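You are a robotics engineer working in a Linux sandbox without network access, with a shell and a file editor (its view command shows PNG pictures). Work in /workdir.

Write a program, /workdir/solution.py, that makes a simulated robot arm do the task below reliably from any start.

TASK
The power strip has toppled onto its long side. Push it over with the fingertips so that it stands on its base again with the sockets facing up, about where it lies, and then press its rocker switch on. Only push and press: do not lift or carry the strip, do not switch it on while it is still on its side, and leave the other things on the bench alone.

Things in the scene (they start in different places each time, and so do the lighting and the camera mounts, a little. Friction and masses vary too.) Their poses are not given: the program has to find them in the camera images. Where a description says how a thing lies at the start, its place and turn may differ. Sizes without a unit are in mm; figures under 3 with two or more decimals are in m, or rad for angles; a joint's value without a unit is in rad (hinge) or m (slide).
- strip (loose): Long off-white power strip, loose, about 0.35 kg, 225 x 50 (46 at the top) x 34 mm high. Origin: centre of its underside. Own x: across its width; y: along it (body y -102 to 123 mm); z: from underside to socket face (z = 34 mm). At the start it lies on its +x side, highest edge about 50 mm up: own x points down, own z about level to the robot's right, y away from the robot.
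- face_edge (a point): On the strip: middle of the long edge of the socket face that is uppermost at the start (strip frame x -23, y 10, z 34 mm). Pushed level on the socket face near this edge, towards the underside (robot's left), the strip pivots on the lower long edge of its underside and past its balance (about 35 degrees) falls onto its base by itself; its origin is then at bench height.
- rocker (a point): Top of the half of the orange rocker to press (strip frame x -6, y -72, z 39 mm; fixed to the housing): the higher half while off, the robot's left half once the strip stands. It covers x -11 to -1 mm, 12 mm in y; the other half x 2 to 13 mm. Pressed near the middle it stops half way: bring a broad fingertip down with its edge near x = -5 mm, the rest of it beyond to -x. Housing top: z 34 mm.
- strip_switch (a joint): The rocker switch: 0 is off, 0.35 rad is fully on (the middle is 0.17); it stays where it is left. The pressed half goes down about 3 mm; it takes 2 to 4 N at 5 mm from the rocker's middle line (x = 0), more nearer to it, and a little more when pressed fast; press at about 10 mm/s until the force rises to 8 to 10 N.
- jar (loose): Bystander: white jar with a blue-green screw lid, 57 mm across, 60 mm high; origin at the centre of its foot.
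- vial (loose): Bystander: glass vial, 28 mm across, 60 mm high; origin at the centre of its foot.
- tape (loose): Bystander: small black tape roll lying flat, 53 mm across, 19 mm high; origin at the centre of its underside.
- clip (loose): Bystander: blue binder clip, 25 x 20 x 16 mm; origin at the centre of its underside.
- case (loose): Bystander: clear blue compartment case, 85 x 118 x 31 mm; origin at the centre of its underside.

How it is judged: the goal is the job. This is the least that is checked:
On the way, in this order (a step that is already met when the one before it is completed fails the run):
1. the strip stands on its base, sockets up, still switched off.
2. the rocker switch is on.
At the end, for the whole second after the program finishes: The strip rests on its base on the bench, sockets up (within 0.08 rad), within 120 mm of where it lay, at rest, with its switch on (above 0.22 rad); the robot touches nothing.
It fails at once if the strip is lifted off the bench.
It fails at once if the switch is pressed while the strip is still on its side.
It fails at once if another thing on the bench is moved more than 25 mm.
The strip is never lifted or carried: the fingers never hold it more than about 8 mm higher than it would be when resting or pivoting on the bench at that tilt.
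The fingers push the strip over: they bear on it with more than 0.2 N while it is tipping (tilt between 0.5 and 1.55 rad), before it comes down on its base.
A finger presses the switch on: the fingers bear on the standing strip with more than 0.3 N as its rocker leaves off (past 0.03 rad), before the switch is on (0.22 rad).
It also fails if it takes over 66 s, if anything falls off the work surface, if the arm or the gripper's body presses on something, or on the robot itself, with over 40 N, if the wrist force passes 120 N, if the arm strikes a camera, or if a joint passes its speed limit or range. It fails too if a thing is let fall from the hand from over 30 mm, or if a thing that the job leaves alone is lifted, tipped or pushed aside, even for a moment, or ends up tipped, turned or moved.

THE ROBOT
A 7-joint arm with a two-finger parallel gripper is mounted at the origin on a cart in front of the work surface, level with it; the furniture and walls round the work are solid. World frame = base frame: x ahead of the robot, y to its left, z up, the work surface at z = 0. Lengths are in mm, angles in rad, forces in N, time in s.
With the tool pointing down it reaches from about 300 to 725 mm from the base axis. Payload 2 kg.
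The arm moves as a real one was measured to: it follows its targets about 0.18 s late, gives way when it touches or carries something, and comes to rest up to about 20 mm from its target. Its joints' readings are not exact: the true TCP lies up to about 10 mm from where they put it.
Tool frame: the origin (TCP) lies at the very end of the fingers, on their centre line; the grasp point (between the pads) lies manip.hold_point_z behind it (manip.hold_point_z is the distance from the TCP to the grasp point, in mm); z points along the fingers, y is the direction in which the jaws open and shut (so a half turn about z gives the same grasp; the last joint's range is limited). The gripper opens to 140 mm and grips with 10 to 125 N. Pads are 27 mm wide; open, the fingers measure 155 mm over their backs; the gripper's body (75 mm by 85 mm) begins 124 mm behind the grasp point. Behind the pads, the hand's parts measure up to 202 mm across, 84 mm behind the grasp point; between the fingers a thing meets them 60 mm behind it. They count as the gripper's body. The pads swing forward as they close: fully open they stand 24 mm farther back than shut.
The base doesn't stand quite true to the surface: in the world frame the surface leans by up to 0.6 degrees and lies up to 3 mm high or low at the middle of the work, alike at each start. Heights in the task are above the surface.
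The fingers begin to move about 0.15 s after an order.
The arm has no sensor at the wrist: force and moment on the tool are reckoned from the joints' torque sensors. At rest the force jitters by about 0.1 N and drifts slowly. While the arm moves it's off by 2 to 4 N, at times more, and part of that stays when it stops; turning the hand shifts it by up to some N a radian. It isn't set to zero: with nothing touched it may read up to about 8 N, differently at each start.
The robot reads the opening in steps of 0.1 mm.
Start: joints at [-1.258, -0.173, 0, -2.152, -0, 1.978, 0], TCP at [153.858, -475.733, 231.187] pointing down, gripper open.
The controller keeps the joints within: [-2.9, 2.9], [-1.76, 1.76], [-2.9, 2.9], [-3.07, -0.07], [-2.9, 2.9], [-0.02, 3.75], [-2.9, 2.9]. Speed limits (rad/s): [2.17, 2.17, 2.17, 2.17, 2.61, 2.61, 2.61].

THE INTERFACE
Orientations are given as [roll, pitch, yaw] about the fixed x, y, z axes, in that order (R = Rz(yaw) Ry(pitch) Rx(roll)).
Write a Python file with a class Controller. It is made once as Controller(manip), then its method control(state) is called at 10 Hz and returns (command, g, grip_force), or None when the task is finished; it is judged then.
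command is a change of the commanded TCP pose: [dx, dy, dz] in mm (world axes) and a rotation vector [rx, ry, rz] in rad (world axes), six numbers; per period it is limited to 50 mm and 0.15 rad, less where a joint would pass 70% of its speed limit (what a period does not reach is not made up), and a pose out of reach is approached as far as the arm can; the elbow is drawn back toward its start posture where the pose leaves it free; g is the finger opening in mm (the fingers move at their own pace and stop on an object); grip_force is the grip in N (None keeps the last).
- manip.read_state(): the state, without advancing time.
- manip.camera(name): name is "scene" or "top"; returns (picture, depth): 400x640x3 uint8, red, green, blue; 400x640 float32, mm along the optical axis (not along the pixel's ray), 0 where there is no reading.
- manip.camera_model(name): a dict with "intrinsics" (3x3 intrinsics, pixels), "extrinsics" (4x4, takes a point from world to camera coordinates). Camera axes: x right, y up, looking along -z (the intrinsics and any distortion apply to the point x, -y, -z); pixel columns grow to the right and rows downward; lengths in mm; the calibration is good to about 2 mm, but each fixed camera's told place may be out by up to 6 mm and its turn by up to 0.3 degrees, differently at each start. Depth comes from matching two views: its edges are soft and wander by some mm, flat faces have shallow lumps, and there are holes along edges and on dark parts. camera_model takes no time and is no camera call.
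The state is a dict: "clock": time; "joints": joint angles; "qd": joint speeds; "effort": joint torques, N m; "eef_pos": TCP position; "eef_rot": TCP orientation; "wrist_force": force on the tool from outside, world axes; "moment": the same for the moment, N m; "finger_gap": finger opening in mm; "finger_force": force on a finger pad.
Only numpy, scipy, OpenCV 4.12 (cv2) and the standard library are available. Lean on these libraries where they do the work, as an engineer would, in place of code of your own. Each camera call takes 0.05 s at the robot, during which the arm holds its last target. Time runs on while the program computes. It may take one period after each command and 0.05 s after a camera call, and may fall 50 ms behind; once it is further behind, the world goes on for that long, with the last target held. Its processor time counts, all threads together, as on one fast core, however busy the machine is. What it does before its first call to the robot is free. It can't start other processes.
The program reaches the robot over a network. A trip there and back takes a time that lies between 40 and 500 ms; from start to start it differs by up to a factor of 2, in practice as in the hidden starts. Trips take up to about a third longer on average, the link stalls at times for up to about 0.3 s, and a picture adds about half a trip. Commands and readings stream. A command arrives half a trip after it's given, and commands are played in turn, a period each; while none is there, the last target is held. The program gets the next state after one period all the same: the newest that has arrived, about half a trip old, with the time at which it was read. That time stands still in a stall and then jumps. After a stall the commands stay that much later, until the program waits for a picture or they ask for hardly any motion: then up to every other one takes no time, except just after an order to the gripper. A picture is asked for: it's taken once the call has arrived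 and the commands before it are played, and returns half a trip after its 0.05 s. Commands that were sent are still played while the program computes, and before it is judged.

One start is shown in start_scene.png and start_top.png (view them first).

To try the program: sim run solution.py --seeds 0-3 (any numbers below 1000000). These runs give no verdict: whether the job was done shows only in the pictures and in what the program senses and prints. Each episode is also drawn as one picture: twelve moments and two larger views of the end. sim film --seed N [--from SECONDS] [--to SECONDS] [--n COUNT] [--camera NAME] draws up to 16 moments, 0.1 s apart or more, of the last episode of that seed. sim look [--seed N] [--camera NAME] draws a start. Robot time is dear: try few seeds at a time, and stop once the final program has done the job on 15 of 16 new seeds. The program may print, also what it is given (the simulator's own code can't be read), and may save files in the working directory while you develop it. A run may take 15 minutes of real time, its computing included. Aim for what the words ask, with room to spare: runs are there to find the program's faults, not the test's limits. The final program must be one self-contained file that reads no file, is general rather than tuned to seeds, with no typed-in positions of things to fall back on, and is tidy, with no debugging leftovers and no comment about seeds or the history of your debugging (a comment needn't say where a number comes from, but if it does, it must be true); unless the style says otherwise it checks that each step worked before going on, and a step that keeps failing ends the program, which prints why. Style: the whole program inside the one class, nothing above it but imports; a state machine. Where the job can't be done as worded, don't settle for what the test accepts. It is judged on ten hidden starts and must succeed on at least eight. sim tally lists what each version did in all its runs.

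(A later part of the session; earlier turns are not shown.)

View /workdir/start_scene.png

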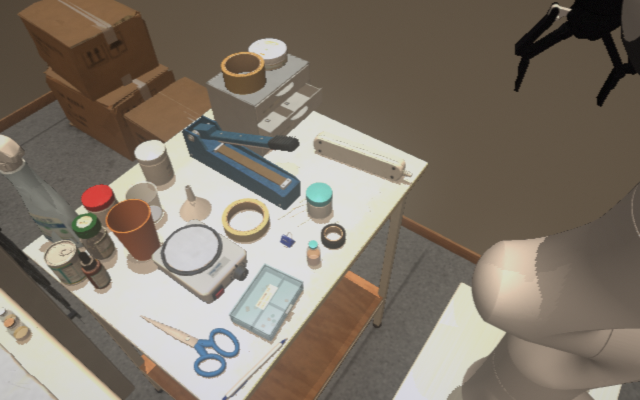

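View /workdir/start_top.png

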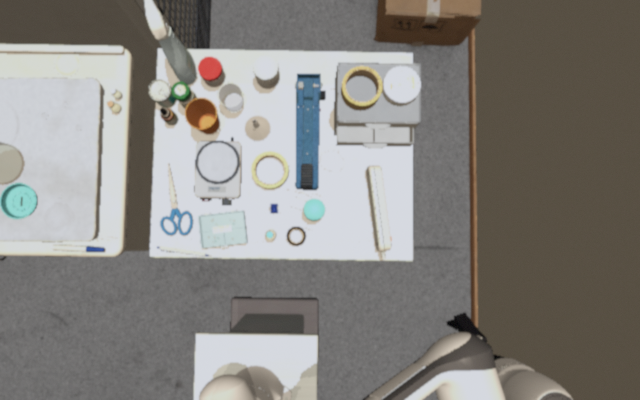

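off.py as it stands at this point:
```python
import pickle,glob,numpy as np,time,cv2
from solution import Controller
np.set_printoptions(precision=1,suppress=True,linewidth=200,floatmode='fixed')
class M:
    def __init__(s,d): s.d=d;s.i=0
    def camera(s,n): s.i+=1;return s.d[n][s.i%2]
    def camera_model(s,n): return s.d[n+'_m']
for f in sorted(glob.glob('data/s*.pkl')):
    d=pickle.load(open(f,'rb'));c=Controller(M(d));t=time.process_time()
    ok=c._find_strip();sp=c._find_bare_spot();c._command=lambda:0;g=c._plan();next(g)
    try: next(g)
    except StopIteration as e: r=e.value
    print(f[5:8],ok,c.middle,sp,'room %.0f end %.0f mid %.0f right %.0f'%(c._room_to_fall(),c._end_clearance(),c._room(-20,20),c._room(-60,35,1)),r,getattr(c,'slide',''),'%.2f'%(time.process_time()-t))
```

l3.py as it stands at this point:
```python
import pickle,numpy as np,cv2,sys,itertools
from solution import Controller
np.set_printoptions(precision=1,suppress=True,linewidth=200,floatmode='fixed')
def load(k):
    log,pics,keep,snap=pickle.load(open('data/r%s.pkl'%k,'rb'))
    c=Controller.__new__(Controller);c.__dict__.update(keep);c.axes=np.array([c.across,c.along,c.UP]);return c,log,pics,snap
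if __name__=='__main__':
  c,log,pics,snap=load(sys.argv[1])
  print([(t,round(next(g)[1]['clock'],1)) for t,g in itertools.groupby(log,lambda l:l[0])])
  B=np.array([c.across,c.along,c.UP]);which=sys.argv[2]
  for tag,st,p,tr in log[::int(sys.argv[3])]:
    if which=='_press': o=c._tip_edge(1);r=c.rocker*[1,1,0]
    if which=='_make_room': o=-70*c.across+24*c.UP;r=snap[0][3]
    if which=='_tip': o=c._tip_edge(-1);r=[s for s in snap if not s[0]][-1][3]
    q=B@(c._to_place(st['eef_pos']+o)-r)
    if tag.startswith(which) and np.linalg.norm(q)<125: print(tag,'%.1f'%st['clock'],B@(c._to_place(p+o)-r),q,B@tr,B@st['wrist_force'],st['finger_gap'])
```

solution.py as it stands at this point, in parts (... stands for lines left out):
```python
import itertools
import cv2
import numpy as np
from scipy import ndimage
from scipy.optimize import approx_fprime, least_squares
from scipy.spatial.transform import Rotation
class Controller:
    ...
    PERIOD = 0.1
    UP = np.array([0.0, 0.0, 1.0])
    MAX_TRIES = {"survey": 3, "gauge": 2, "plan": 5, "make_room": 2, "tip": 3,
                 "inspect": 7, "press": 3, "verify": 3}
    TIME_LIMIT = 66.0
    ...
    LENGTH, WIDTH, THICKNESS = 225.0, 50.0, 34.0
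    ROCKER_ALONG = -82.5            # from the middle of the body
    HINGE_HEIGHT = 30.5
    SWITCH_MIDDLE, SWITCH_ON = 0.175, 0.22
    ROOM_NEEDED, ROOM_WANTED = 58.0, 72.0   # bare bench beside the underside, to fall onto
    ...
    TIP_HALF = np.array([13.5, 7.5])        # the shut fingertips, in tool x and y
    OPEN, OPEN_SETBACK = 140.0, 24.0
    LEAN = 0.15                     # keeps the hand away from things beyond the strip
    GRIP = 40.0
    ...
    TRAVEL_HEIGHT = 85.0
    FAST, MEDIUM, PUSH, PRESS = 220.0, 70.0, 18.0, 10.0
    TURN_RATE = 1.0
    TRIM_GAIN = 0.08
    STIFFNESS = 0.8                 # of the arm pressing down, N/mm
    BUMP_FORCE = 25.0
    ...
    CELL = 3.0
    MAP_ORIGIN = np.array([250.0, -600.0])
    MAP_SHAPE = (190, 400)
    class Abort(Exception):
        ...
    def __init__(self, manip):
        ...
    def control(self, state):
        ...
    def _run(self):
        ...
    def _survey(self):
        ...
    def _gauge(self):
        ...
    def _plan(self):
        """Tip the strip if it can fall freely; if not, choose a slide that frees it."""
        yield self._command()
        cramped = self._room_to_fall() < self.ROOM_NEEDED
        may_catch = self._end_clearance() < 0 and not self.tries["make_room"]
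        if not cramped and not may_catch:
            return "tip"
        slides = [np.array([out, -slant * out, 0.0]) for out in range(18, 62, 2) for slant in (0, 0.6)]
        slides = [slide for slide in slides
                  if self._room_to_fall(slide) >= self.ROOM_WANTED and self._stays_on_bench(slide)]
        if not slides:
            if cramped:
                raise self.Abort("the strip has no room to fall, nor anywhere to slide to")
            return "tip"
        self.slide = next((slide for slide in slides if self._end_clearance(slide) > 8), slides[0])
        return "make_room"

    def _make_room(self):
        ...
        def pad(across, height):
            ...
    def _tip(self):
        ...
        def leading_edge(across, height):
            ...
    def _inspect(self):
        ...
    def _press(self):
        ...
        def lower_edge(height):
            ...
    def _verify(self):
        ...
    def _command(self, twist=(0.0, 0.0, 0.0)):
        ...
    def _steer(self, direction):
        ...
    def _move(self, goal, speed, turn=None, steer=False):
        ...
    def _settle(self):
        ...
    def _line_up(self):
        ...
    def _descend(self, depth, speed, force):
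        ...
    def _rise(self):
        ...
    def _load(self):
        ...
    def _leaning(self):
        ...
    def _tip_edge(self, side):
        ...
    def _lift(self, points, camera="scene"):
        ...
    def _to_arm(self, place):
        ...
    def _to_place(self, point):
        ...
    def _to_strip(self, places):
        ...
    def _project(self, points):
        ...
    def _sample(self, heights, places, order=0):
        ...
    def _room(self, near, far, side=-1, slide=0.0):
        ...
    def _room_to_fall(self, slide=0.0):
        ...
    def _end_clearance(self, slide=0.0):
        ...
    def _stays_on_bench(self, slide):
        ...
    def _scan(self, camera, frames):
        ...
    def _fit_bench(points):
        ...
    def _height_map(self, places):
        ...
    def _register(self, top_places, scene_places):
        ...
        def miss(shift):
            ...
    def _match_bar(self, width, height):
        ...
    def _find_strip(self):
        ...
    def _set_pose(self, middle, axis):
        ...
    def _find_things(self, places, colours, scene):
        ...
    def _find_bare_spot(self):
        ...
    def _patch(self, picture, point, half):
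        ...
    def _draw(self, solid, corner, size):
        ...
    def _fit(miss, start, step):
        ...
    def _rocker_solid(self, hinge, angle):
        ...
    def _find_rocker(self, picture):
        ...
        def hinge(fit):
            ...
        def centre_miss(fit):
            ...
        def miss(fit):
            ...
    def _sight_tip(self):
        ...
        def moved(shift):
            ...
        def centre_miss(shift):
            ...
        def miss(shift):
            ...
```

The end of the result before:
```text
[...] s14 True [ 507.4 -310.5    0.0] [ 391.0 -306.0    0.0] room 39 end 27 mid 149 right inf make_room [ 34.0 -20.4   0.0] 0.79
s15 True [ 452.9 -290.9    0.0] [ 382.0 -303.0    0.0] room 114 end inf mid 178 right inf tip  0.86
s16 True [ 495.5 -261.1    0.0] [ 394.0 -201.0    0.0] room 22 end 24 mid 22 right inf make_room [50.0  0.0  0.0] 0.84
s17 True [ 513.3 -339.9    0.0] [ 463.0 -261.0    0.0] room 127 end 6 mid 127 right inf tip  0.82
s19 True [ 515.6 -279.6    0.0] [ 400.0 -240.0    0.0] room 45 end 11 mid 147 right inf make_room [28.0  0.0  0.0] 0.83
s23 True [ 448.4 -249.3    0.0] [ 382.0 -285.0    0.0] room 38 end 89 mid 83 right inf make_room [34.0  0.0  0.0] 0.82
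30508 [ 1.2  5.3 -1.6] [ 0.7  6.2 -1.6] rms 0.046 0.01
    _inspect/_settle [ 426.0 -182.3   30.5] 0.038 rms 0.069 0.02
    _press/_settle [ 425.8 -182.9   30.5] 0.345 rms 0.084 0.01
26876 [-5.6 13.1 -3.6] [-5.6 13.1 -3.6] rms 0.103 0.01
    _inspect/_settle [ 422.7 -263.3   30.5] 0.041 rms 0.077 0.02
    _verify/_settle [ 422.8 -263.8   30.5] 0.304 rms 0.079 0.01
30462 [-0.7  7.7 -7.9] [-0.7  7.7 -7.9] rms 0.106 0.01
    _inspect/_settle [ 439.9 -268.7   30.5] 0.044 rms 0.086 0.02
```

```bash
cd /workdir; python3 - <<'E'
s=open('solution.py').read()
a='''        if not slides:
            if cramped:'''
s=s.replace(a,'''        slides.sort(key=lambda slide: np.abs(slide).sum())      # short and straight ones first
'''+a)
open('solution.py','w').write(s)
E
python3 off.py | grep make; python3 mkdev.py; for s in 11 14 13 17; do sim run dev.py --seeds $s; done
```

```text
s04 True [ 516.0 -330.3    0.0] [ 448.0 -255.0    0.0] room 133 end -9 mid 155 right inf make_room [ 18.0 -10.8   0.0] 0.80
s05 True [ 503.0 -203.5    0.0] [ 388.0 -273.0    0.0] room 35 end 28 mid 43 right inf make_room [38.0  0.0  0.0] 0.82
s11 True [ 520.2 -326.7    0.0] [ 445.0 -249.0    0.0] room 134 end -12 mid 151 right inf make_room [ 20.0 -12.0   0.0] 0.80
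s13 True [ 520.1 -224.6    0.0] [ 391.0 -228.0    0.0] room 43 end -12 mid 55 right inf make_room [ 34.0 -20.4   0.0] 0.87
s14 True [ 507.4 -310.5    0.0] [ 391.0 -306.0    0.0] room 39 end 27 mid 149 right inf make_room [ 34.0 -20.4   0.0] 0.83
s16 True [ 495.5 -261.1    0.0] [ 394.0 -201.0    0.0] room 22 end 24 mid 22 right inf make_room [50.0  0.0  0.0] 0.83
s19 True [ 515.6 -279.6    0.0] [ 400.0 -240.0    0.0] room 45 end 11 mid 147 right inf make_room [28.0  0.0  0.0] 0.91
s23 True [ 448.4 -249.3    0.0] [ 382.0 -285.0    0.0] room 38 end 89 mid 83 right inf make_room [34.0  0.0  0.0] 1.01
seed 11: ran (57.77 s, 0.74 s of it while the program computed)
  peaks (forces smoothed over 0.04 s; joint_speed as a share of its limit): {'wrist_N': 7.7, 'joint_speed': 0.37}
  printed:
    strip t=0.1 False [ 519.7 -326.3    0. ] -0.240 pivot -14.9 room 138 end -11 
    strip t=25.6 False [ 507.2 -343.     0. ] -0.223 pivot -14.6 room 154 end 6 moved 19.0 -8.5
    strip t=40.4 True [ 515.9 -297.8    0. ] -0.243 pivot 31.4  moved -46.0 -2.4
    rocker True [ 439.4 -278.9   30.5] angle 0.02 rel [  0.1 -78.8]
    pressed 7.9 N  across -6.0 along 2.1 z 35.7
    rocker True [ 439.2 -279.8   30.5] angle 0.35 rel [  1.  -78.8]
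    Done: the strip stands on its base and is switched on.
    key 27321 spot [ 448. -249.    0.] offset [-9.1  5.8 -2.5] slide [ 18.  -10.8   0. ] [1, 1, 2, 1, 1, 2, 1, 1]
seed 11 drawn, picture: /workdir/pics/film_24_11.png
1 run
seed 14: ran (59.21 s, 0.69 s of it while the program computed)
  peaks (forces smoothed over 0.04 s; joint_speed as a share of its limit): {'wrist_N': 10.84, 'joint_speed': 0.36}
  printed:
    strip t=0.1 False [ 509.7 -310.     0. ] 0.477 pivot -17.3 room 41 end 25 
    strip t=26.3 False [ 518.7 -348.7    0. ] 0.487 pivot -16.3 room 78 end 10 moved 38.4 -10.2
    strip t=42.0 True [ 492.3 -309.7    0. ] 0.484 pivot 30.5  moved -46.8 -5.2
    rocker True [ 424.3 -346.3   30.5] angle 0.00 rel [  0.7 -77.1]
    pressed 8.9 N  across -4.8 along 0.9 z 36.8
    rocker True [ 424.7 -346.8   30.5] angle 0.30 rel [  1.3 -77. ]
    Done: the strip stands on its base and is switched on.
    key 29771 spot [ 415. -291.    0.] offset [-5.  14.3 -4.1] slide [ 32.  -19.2   0. ] [1, 1, 2, 1, 1, 2, 1, 1]
seed 14 drawn, picture: /workdir/pics/film_25_14.png
1 run
seed 13: ran (61.01 s, 0.72 s of it while the program computed)
  peaks (forces smoothed over 0.04 s; joint_speed as a share of its limit): {'wrist_N': 10.36, 'joint_speed': 0.32}
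  printed:
    strip t=0.1 False [ 520.5 -224.6    0. ] -0.391 pivot -17.9 room 53 end -13 
    strip t=25.0 False [ 508.4 -244.9    0. ] -0.399 pivot -17.4 room 61 end 2 moved 23.3 -3.2
    strip t=42.0 True [ 522.6 -202.3    0. ] -0.396 pivot 27.3  moved -44.7 -3.4
    rocker True [ 450.8 -167.4   30.5] angle 0.02 rel [ -4.6 -79.7]
    pressed 9.1 N  across -5.4 along 2.3 z 36.0
    rocker True [ 450.4 -168.2   30.5] angle 0.34 rel [ -3.6 -79.7]
    Done: the strip stands on its base and is switched on.
    key 27482 spot [ 388. -228.    0.] offset [-10.   10.1   3.2] slide [ 24.  -14.4   0. ] [1, 1, 2, 1, 1, 2, 1, 1]
seed 13 drawn, picture: /workdir/pics/film_26_13.png
1 run
seed 17: ran (41.3 s, 0.53 s of it while the program computed)
  peaks (forces smoothed over 0.04 s; joint_speed as a share of its limit): {'wrist_N': 9.55, 'joint_speed': 0.34}
  printed:
    strip t=0.1 False [ 513.4 -339.4    0. ] -0.296 pivot -17.5 room 127 end 8 
    strip t=22.9 True [ 530.8 -295.7    0. ] -0.285 pivot 29.4  moved -46.9 4.4
    rocker True [ 458.7 -272.7   30.5] angle 0.03 rel [ -1.8 -75.7]
    pressed 8.8 N  across -6.0 along 2.6 z 35.6
    rocker True [ 458.3 -273.5   30.5] angle 0.35 rel [ -0.9 -75.8]
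    Done: the strip stands on its base and is switched on.
    key 29495 spot [ 451. -258.    0.] offset [-1.  10.9 -1.5] slide None [1, 1, 1, 0, 1, 1, 1, 1]
seed 17 drawn, picture: /workdir/pics/film_27_17.png
1 run
```

```bash
cd /workdir; cat > tl.py <<'E'
from l3 import *
for k in sys.argv[1:]:
    log=pickle.load(open('data/r%s.pkl'%k,'rb'))[0]
    g=[(t,next(g)[1]['clock']) for t,g in itertools.groupby(log,lambda l:l[0])]
    print(k,' '.join('%s:%.1f'%(a[0].replace('_',''),b[1]-a[1]) for a,b in zip(g,g[1:])))
E
python3 tl.py 27482 29771 29495; sed -i 's/r=c.rocker\*\[1,1,0\]/r=c.hinge*[1,1,0]/; s/_make_room'"'"': o=/_make_room'"'"': o=/' l3.py; python3 l3.py 27482 _press 2 | tail -n +2;  python3 l3.py 27482 _make_room 2 | tail -n +2
```

View /workdir/pics/film_26_13.png

```text
27482 survey:0.1 gauge/move:3.3 gauge/settle:2.6 gauge/descend:2.3 gauge/descend/settle:0.7 gauge/rise/rise/move:1.1 plan:0.1 makeroom/move:2.1 makeroom/lineup/settle:1.6 makeroom/move:1.7 makeroom/settle:0.7 makeroom/move:2.4 makeroom/settle:0.7 makeroom/move:3.1 inspect/settle:2.6 plan:0.9 tip/move:2.7 tip/lineup/settle:2.6 tip/move:4.9 tip/settle:0.7 tip/move:2.5 inspect/settle:2.6 press/move:3.6 press/lineup/settle:2.6 press/descend:4.2 press/descend/settle:0.7 press/move:0.2 press/settle:0.8 press/rise/rise/move:0.7 press/move:2.2 verify/settle:2.6
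29771 survey:0.1 gauge/move:3.2 gauge/settle:2.6 gauge/descend:2.0 gauge/descend/settle:0.8 gauge/rise/rise/move:1.1 plan:0.1 makeroom/move:2.1 makeroom/lineup/settle:2.6 makeroom/move:1.7 makeroom/settle:0.7 makeroom/move:2.9 makeroom/settle:0.8 makeroom/move:3.0 inspect/settle:2.6 plan:0.8 tip/move:2.8 tip/lineup/settle:1.3 tip/move:4.9 tip/settle:0.8 tip/move:2.5 inspect/settle:2.6 press/move:2.9 press/lineup/settle:2.5 press/descend:3.9 press/descend/settle:0.7 press/move:0.2 press/settle:0.7 press/rise/rise/move:0.7 press/move:1.4 verify/settle:2.6
29495 survey:0.1 gauge/move:3.5 gauge/settle:2.6 gauge/descend:2.0 gauge/descend/settle:0.8 gauge/rise/rise/move:1.1 plan:0.1 tip/move:1.6 tip/lineup/settle:0.7 tip/move:4.9 tip/settle:0.8 tip/move:2.3 inspect/settle:2.5 press/move:3.3 press/lineup/settle:2.6 press/descend:4.0 press/descend/settle:0.8 press/move:0.3 press/settle:0.7 press/rise/rise/move:0.7 press/move:1.9 verify/settle:2.5
_press/_move 45.0 [-4.9  0.1 83.3] [ 25.5 -25.2 109.3] [-1.1 -4.6  4.7] [-5.2 -1.4  1.9] 0.0
_press/_move 45.2 [-4.9  0.1 71.7] [ -3.1 -16.6  96.8] [-1.1 -4.6  4.7] [-7.0 -1.9  1.3] 0.0
_press/_move 45.4 [-4.9  0.1 60.0] [ -6.1 -14.0  86.1] [-1.1 -4.6  4.7] [-6.0 -2.3  2.1] 0.0
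_press/_line_up/_settle 45.6 [-4.9  0.1 60.0] [ -3.9 -11.5  75.5] [-1.1 -4.6  4.7] [-4.9 -1.6  1.4] 0.0
_press/_line_up/_settle 45.8 [-4.9  0.1 60.0] [ -4.9 -10.4  66.4] [-1.1 -4.6  4.7] [-5.0 -0.8  1.6] 0.0
_press/_line_up/_settle 46.0 [-4.9  0.1 60.0] [ -5.4 -10.6  64.5] [-1.1 -4.6  4.7] [-5.8 -1.0  2.0] 0.0
_press/_line_up/_settle 46.2 [-4.9  0.1 60.0] [ -5.4 -10.5  64.5] [-1.1 -4.6  4.7] [-6.0 -0.7  1.9] 0.0
_press/_line_up/_settle 46.4 [-4.9  0.1 60.0] [ -5.4 -10.5  64.5] [-1.1 -4.6  4.7] [-6.0 -0.7  2.1] 0.0
_press/_line_up/_settle 46.6 [-4.9  0.1 60.0] [ -5.4 -10.5  64.5] [-1.1 -4.6  4.7] [-6.0 -0.7  2.2] 0.0
_press/_line_up/_settle 46.8 [-4.9  0.1 60.0] [ -5.4 -10.6  64.5] [-1.1 -4.6  4.7] [-6.0 -0.5  2.0] 0.0
_press/_line_up/_settle 47.0 [-4.9  0.1 60.0] [ -5.4 -10.6  64.5] [-1.1 -4.6  4.7] [-5.9 -0.4  2.2] 0.0
_press/_line_up/_settle 47.2 [-4.9  0.1 60.0] [ -5.3 -10.6  64.5] [-1.1 -4.6  4.7] [-5.9 -0.4  2.1] 0.0
_press/_line_up/_settle 47.4 [-4.9  0.1 60.0] [ -5.3 -10.6  64.5] [-1.1 -4.6  4.7] [-5.9 -0.5  2.1] 0.0
_press/_line_up/_settle 47.6 [-4.9  0.1 60.0] [ -5.3 -10.6  64.5] [-1.1 -4.6  4.7] [-5.8 -0.5  2.1] 0.0
_press/_line_up/_settle 47.8 [-4.9  0.1 60.0] [ -5.3 -10.6  64.5] [-1.1 -4.6  4.7] [-5.7 -0.4  2.1] 0.0
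_press/_line_up/_settle 48.0 [-4.9  0.1 60.0] [ -5.3 -10.6  64.5] [-1.1 -4.6  4.7] [-5.7 -0.4  2.3] 0.0
_press/_descend 48.2 [-4.9  0.1 58.0] [ -5.3 -10.6  64.5] [-0.6  7.7  4.7] [-5.7 -0.5  2.2] 0.0
_press/_descend 48.4 [-4.9  0.1 56.0] [-5.2 -8.0 64.9] [-0.6  9.2  4.7] [-5.2 -1.4  2.0] 0.0
_press/_descend 48.6 [-4.9  0.1 54.0] [-5.1 -2.8 63.6] [-0.5  9.8  4.7] [-4.9 -2.3  2.7] 0.0
_press/_descend 48.8 [-4.9  0.1 52.0] [-5.1 -1.0 60.4] [-0.5 10.0  4.7] [-5.4 -1.3  1.5] 0.0
_press/_descend 49.0 [-4.9  0.1 50.0] [-5.1 -0.3 58.1] [-0.5 10.1  4.7] [-5.8 -1.9  2.3] 0.0
_press/_descend 49.2 [-4.9  0.1 48.0] [-5.0 -0.0 56.4] [-0.5 10.1  4.7] [-5.3 -2.1  2.4] 0.0
_press/_descend 49.4 [-4.9  0.1 46.0] [-4.8  0.3 54.6] [-0.5 10.1  4.7] [-5.6 -2.5  1.7] 0.0
_press/_descend 49.6 [-4.9  0.1 44.0] [-4.7  0.5 52.7] [-0.5 10.1  4.7] [-5.0 -2.7  2.2] 0.0
_press/_descend 49.8 [-4.9  0.1 42.0] [-4.6  0.8 50.8] [-0.5  9.9  4.7] [-5.3 -2.9  2.4] 0.0
_press/_descend 50.0 [-4.9  0.1 40.0] [-4.5  1.0 48.8] [-0.6  9.8  4.7] [-5.2 -2.9  2.7] 0.0
_press/_descend 50.2 [-4.9  0.1 38.0] [-4.5  1.2 47.0] [-0.7  9.6  4.7] [-5.1 -3.7  2.2] 0.0
_press/_descend 50.3 [-4.9  0.1 36.0] [-4.4  1.4 46.0] [-0.7  9.4  4.7] [-5.6 -3.5  2.4] 0.0
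_press/_descend 50.6 [-4.9  0.1 34.0] [-4.4  1.5 43.4] [-0.8  9.2  4.7] [-5.5 -3.2  2.0] 0.0
_press/_descend 50.8 [-4.9  0.1 32.0] [-4.3  1.7 42.4] [-0.9  8.9  4.7] [-5.7 -2.7  2.6] 0.0
_press/_descend 51.0 [-4.9  0.1 30.0] [-4.3  2.0 40.7] [-1.0  8.6  4.7] [-6.0 -3.2  2.4] 0.0
_press/_descend 51.2 [-4.9  0.1 28.0] [-4.3  2.1 38.7] [-1.1  8.3  4.7] [-6.3 -3.3  2.4] 0.0
_press/_descend 51.4 [-4.9  0.1 26.0] [-4.6  2.2 38.2] [-1.2  8.0  4.7] [-6.7 -3.7  3.7] -0.0
_press/_descend 51.6 [-4.9  0.1 24.0] [-4.9  2.2 37.9] [-1.2  7.6  4.7] [-6.7 -4.7  4.1] -0.0
_press/_descend 51.8 [-4.9  0.1 22.0] [-5.7  2.2 37.0] [-1.1  7.3  4.7] [-7.5 -3.9  3.9] -0.0
_press/_descend 52.0 [-4.9  0.1 20.0] [-6.3  2.3 36.2] [-0.9  6.9  4.7] [-6.9 -4.6  7.0] -0.0
_press/_descend 52.2 [-4.9  0.1 18.0] [-6.3  2.3 36.2] [-0.6  6.6  4.7] [-6.5 -4.8  7.1] -0.0
_press/_descend/_settle 52.4 [-4.9  0.1 18.0] [-6.3  2.3 36.2] [-0.6  6.6  4.7] [-6.6 -5.0  8.0] -0.0
_press/_descend/_settle 52.6 [-4.9  0.1 18.0] [-6.3  2.3 36.1] [-0.6  6.6  4.7] [-6.6 -5.2  9.5] -0.0
_press/_descend/_settle 52.8 [-4.9  0.1 18.0] [-6.3  2.3 36.1] [-0.6  6.6  4.7] [-6.5 -5.3  9.6] -0.0
_press/_move 53.0 [-4.9  0.1 17.0] [-6.3  2.3 36.1] [-0.6  6.6  4.7] [-6.5 -5.3  9.6] -0.0
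_press/_settle 53.2 [-4.9  0.1 16.0] [-6.3  2.3 36.1] [-0.6  6.6  4.7] [-6.4 -5.4  9.7] -0.0
_press/_settle 53.4 [-4.9  0.1 16.0] [-6.3  2.3 36.0] [-0.6  6.6  4.7] [-6.4 -5.9 11.1] -0.0
_press/_settle 53.6 [-4.9  0.1 16.0] [-6.3  2.3 36.0] [-0.6  6.6  4.7] [-6.5 -5.8 11.3] -0.0
_press/_settle 53.8 [-4.9  0.1 16.0] [-6.3  2.3 36.0] [-0.6  6.6  4.7] [-6.5 -5.8 11.3] -0.0
_press/_rise/_rise/_move 54.0 [-4.9  0.1 25.6] [-6.3  2.3 36.0] [-0.6  6.6  4.7] [-6.5 -5.7 11.3] -0.0
_press/_rise/_rise/_move 54.2 [-4.9  0.1 44.8] [-6.3  2.3 36.0] [-0.6  6.6  4.7] [-6.5 -5.8 11.4] -0.0
_press/_rise/_rise/_move 54.4 [-4.9  0.1 63.9] [-6.3  2.6 36.5] [-0.6  6.6  4.7] [-6.6 -4.8  3.3] -0.0
_press/_rise/_rise/_move 54.6 [-4.9  0.1 83.0] [-4.3  6.3 41.8] [-0.6  6.6  4.7] [-5.1 -2.5  0.6] -0.0
_press/_move 54.8 [ 32.4 -15.2  96.2] [-4.4 10.0 59.0] [-0.6  6.6  4.7] [-5.3 -3.0 -0.5] -0.0
_press/_move 55.0 [ 69.8 -30.5 109.4] [ 0.3  8.8 79.5] [-0.6  6.6  4.7] [-8.8 -2.2  1.9] -0.0
_press/_move 55.2 [107.1 -45.8 122.6] [33.2  0.6 96.1] [-0.6  6.6  4.7] [-6.2 -1.3  0.2] -0.0
_make_room/_move 11.2 [ -6.9 -25.6 109.5] [ -6.5 -53.7 109.4] [-1.8  5.6  0.0] [-4.5 -3.8  1.5] 0.0
_make_room/_move 11.4 [ -7.5  -7.5 109.1] [ -7.6 -35.4 109.0] [-1.8  5.6  0.0] [-4.4 -3.4  1.4] -0.0
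_make_room/_move 11.6 [ -8.1  10.5 108.7] [ -8.4 -18.7 108.6] [-1.8  5.6  0.0] [-3.5 -2.1  1.3] -0.0
_make_room/_move 11.8 [-8.1 10.5 96.3] [ -9.5   0.2 107.9] [-1.8  5.6  0.0] [-2.8 -0.8  1.8] -0.0
_make_room/_move 12.0 [-8.1 10.5 83.9] [-10.2  11.8 105.7] [-1.8  5.6  0.0] [-3.5 -0.6  0.9] 7.877999999999999
_make_room/_line_up/_settle 12.2 [-8.1 10.5 77.7] [-11.0  10.2  95.5] [-1.8  5.6  0.0] [-4.2 -2.1  1.9] 57.772000000000006
_make_room/_line_up/_settle 12.4 [-8.1 10.5 77.7] [-12.1   7.4  83.7] [-1.8  5.6  0.0] [-4.4 -2.8  2.0] 107.767
_make_room/_line_up/_settle 12.6 [-8.1 10.5 77.7] [-12.9   7.4  76.1] [-1.8  5.6  0.0] [-3.2 -0.4  0.9] 139.986
_make_room/_line_up/_settle 12.8 [-8.1 10.5 77.7] [-12.5   7.6  75.9] [-1.8  5.6  0.0] [-2.9 -1.2  2.0] 139.986
_make_room/_line_up/_settle 13.0 [-8.1 10.5 77.7] [-12.1   7.9  76.1] [-1.8  5.6  0.0] [-3.2 -1.5  2.8] 139.986
_make_room/_line_up/_settle 13.2 [-8.1 10.5 77.7] [-11.8   7.8  76.0] [-1.8  5.6  0.0] [-2.7 -1.4  2.9] 139.986
_make_room/_line_up/_settle 13.4 [-8.1 10.5 77.7] [-11.5   7.8  76.0] [-1.8  5.6  0.0] [-2.8 -1.3  3.0] 139.986
_make_room/_line_up/_settle 13.5 [-8.1 10.5 77.7] [-11.4   7.8  76.0] [-1.8  5.6  0.0] [-2.8 -1.2  3.0] 139.986
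_make_room/_move 13.8 [-8.1 10.5 73.7] [-11.0   7.8  75.9] [1.4 8.6 0.0] [-3.1 -1.4  3.1] 139.986
_make_room/_move 14.0 [-8.1 10.5 65.7] [-10.8   7.8  75.9] [1.8 9.1 0.0] [-3.0 -1.6  3.0] 139.986
_make_room/_move 14.2 [-8.1 10.5 57.7] [-10.0   8.0  75.8] [2.2 9.5 0.0] [-3.2 -1.4  2.7] 139.986
_make_room/_move 14.4 [-8.1 10.5 49.7] [-7.2  9.4 71.8] [2.2 9.7 0.0] [-4.7 -0.9  1.1] 139.986
_make_room/_move 14.6 [-8.1 10.5 41.7] [-6.3 10.2 62.8] [1.9 9.8 0.0] [-4.1 -0.3 -0.1] 139.986
_make_room/_move 14.8 [-8.1 10.5 33.7] [-6.4 10.9 53.8] [1.6 9.8 0.0] [-2.2 -1.5  2.8] 139.986
_make_room/_move 15.0 [-8.1 10.5 25.7] [-6.6 11.7 46.1] [ 1.4  9.6 -0.0] [-3.9 -3.1  1.9] 139.986
_make_room/_move 15.2 [-8.1 10.5 17.7] [-6.8 12.3 38.4] [ 1.2  9.4 -0.0] [-5.7 -1.6  2.4] 139.986
_make_room/_move 15.4 [-8.1 10.5  9.7] [-7.0 12.8 30.6] [ 1.0  9.0 -0.0] [-4.3 -1.5  2.2] 139.986
_make_room/_settle 15.6 [-8.1 10.5  9.7] [-7.1 13.2 22.6] [ 1.0  9.0 -0.0] [-2.7 -1.7  1.3] 139.986
_make_room/_settle 15.8 [-8.1 10.5  9.7] [-7.2 13.4 14.7] [ 1.0  9.0 -0.0] [-4.4 -1.1  2.3] 139.986
_make_room/_settle 16.0 [-8.1 10.5  9.7] [-7.3 13.0  9.3] [ 1.0  9.0 -0.0] [-3.4 -1.2  1.2] 139.986
_make_room/_move 16.2 [-6.5 10.6  9.7] [-7.1 13.0  9.0] [1.0 8.8 0.1] [-3.0 -1.4  1.2] 139.986
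_make_room/_move 16.4 [-3.3 10.6  9.7] [-7.0 13.0  9.0] [1.0 8.4 0.2] [-3.1 -1.3  1.3] 139.986
_make_room/_move 16.6 [-0.1 10.6  9.7] [-5.6 12.9  9.0] [1.0 8.0 0.3] [-4.1 -0.8  1.5] 139.986
_make_room/_move 16.8 [2.9 8.8 9.7] [-4.5 12.9  9.0] [1.0 8.1 0.4] [-6.0 -0.2  1.4] 139.986
_make_room/_move 17.0 [5.9 7.1 9.7] [-4.4 12.9  9.0] [1.1 8.1 0.5] [-6.7  0.5  1.1] 139.986
_make_room/_move 17.2 [8.8 5.3 9.7] [-2.5 12.7  9.0] [1.0 8.1 0.6] [-7.3 -0.9  1.6] 139.986
_make_room/_move 17.4 [11.8  3.6  9.7] [ 0.1 12.5  9.0] [0.9 7.9 0.7] [-7.7 -1.2  2.5] 139.986
_make_room/_move 17.6 [14.7  1.8  9.7] [ 2.4 12.2  9.0] [0.7 7.5 0.8] [-6.9 -1.1  2.7] 139.986
_make_room/_move 17.8 [17.7  0.1  9.7] [ 4.8 11.9  9.0] [0.4 7.1 0.9] [-6.1 -2.1  2.3] 139.986
_make_room/_move 18.0 [20.6 -1.7  9.7] [ 7.2 11.6  8.9] [0.1 6.5 1.0] [-6.8 -2.2  3.9] 139.986
_make_room/_move 18.2 [23.6 -3.4  9.7] [ 8.3 11.4  8.6] [-0.3  5.8  1.1] [-7.2 -1.8  4.9] 139.986
_make_room/_move 18.4 [26.6 -5.2  9.7] [ 9.4 11.2  8.6] [-0.7  5.1  1.3] [-7.7 -1.5  4.1] 139.986
_make_room/_settle 18.6 [28.0 -6.1  9.7] [12.0 10.5  8.6] [-1.0  4.7  1.4] [-7.8 -0.4  3.9] 139.986
_make_room/_settle 18.8 [28.0 -6.1  9.7] [15.9  9.0  8.7] [-1.0  4.7  1.4] [-6.9  0.1  3.6] 139.986
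_make_room/_settle 19.0 [28.0 -6.1  9.7] [18.9  7.5  8.7] [-1.0  4.7  1.4] [-6.4  0.9  2.9] 139.986
_make_room/_settle 19.2 [28.0 -6.1  9.7] [19.4  7.2  8.7] [-1.0  4.7  1.4] [-6.3  1.0  2.6] 139.986
_make_room/_move 19.4 [17.0 -6.1 15.6] [19.5  7.2  8.7] [-1.0  4.7  1.4] [-6.4  1.0  2.7] 139.986
_make_room/_move 19.6 [ 6.0 -6.2 21.6] [19.4  6.9  8.9] [-1.0  4.7  1.4] [-5.4  0.6  0.8] 139.986
_make_room/_move 19.8 [ 6.0 -6.2 46.4] [17.3  4.6 10.2] [-1.0  4.7  1.4] [-2.5 -1.7  2.1] 139.986
_make_room/_move 20.0 [ 6.0 -6.2 71.3] [10.0  7.5 18.2] [-1.0  4.7  1.4] [-5.1 -1.6 -0.0] 139.986
_make_room/_move 20.2 [ 6.0 -6.2 96.1] [ 8.2  9.2 40.1] [-1.0  4.7  1.4] [-3.0 -1.9  0.7] 139.986
_make_room/_move 20.4 [ 21.5 -18.6 115.8] [ 8.1  7.1 67.8] [-1.0  4.7  1.4] [-3.4 -0.3  1.1] 139.986
_make_room/_move 20.6 [ 52.4 -43.4 130.3] [ 8.0  3.9 93.3] [-1.0  4.7  1.4] [-3.7 -0.6  1.6] 139.986
_make_room/_move 20.8 [ 83.4 -68.2 144.8] [ 24.7  -6.0 112.7] [-1.0  4.7  1.4] [-6.7 -1.4  1.4] 103.12100000000001
```

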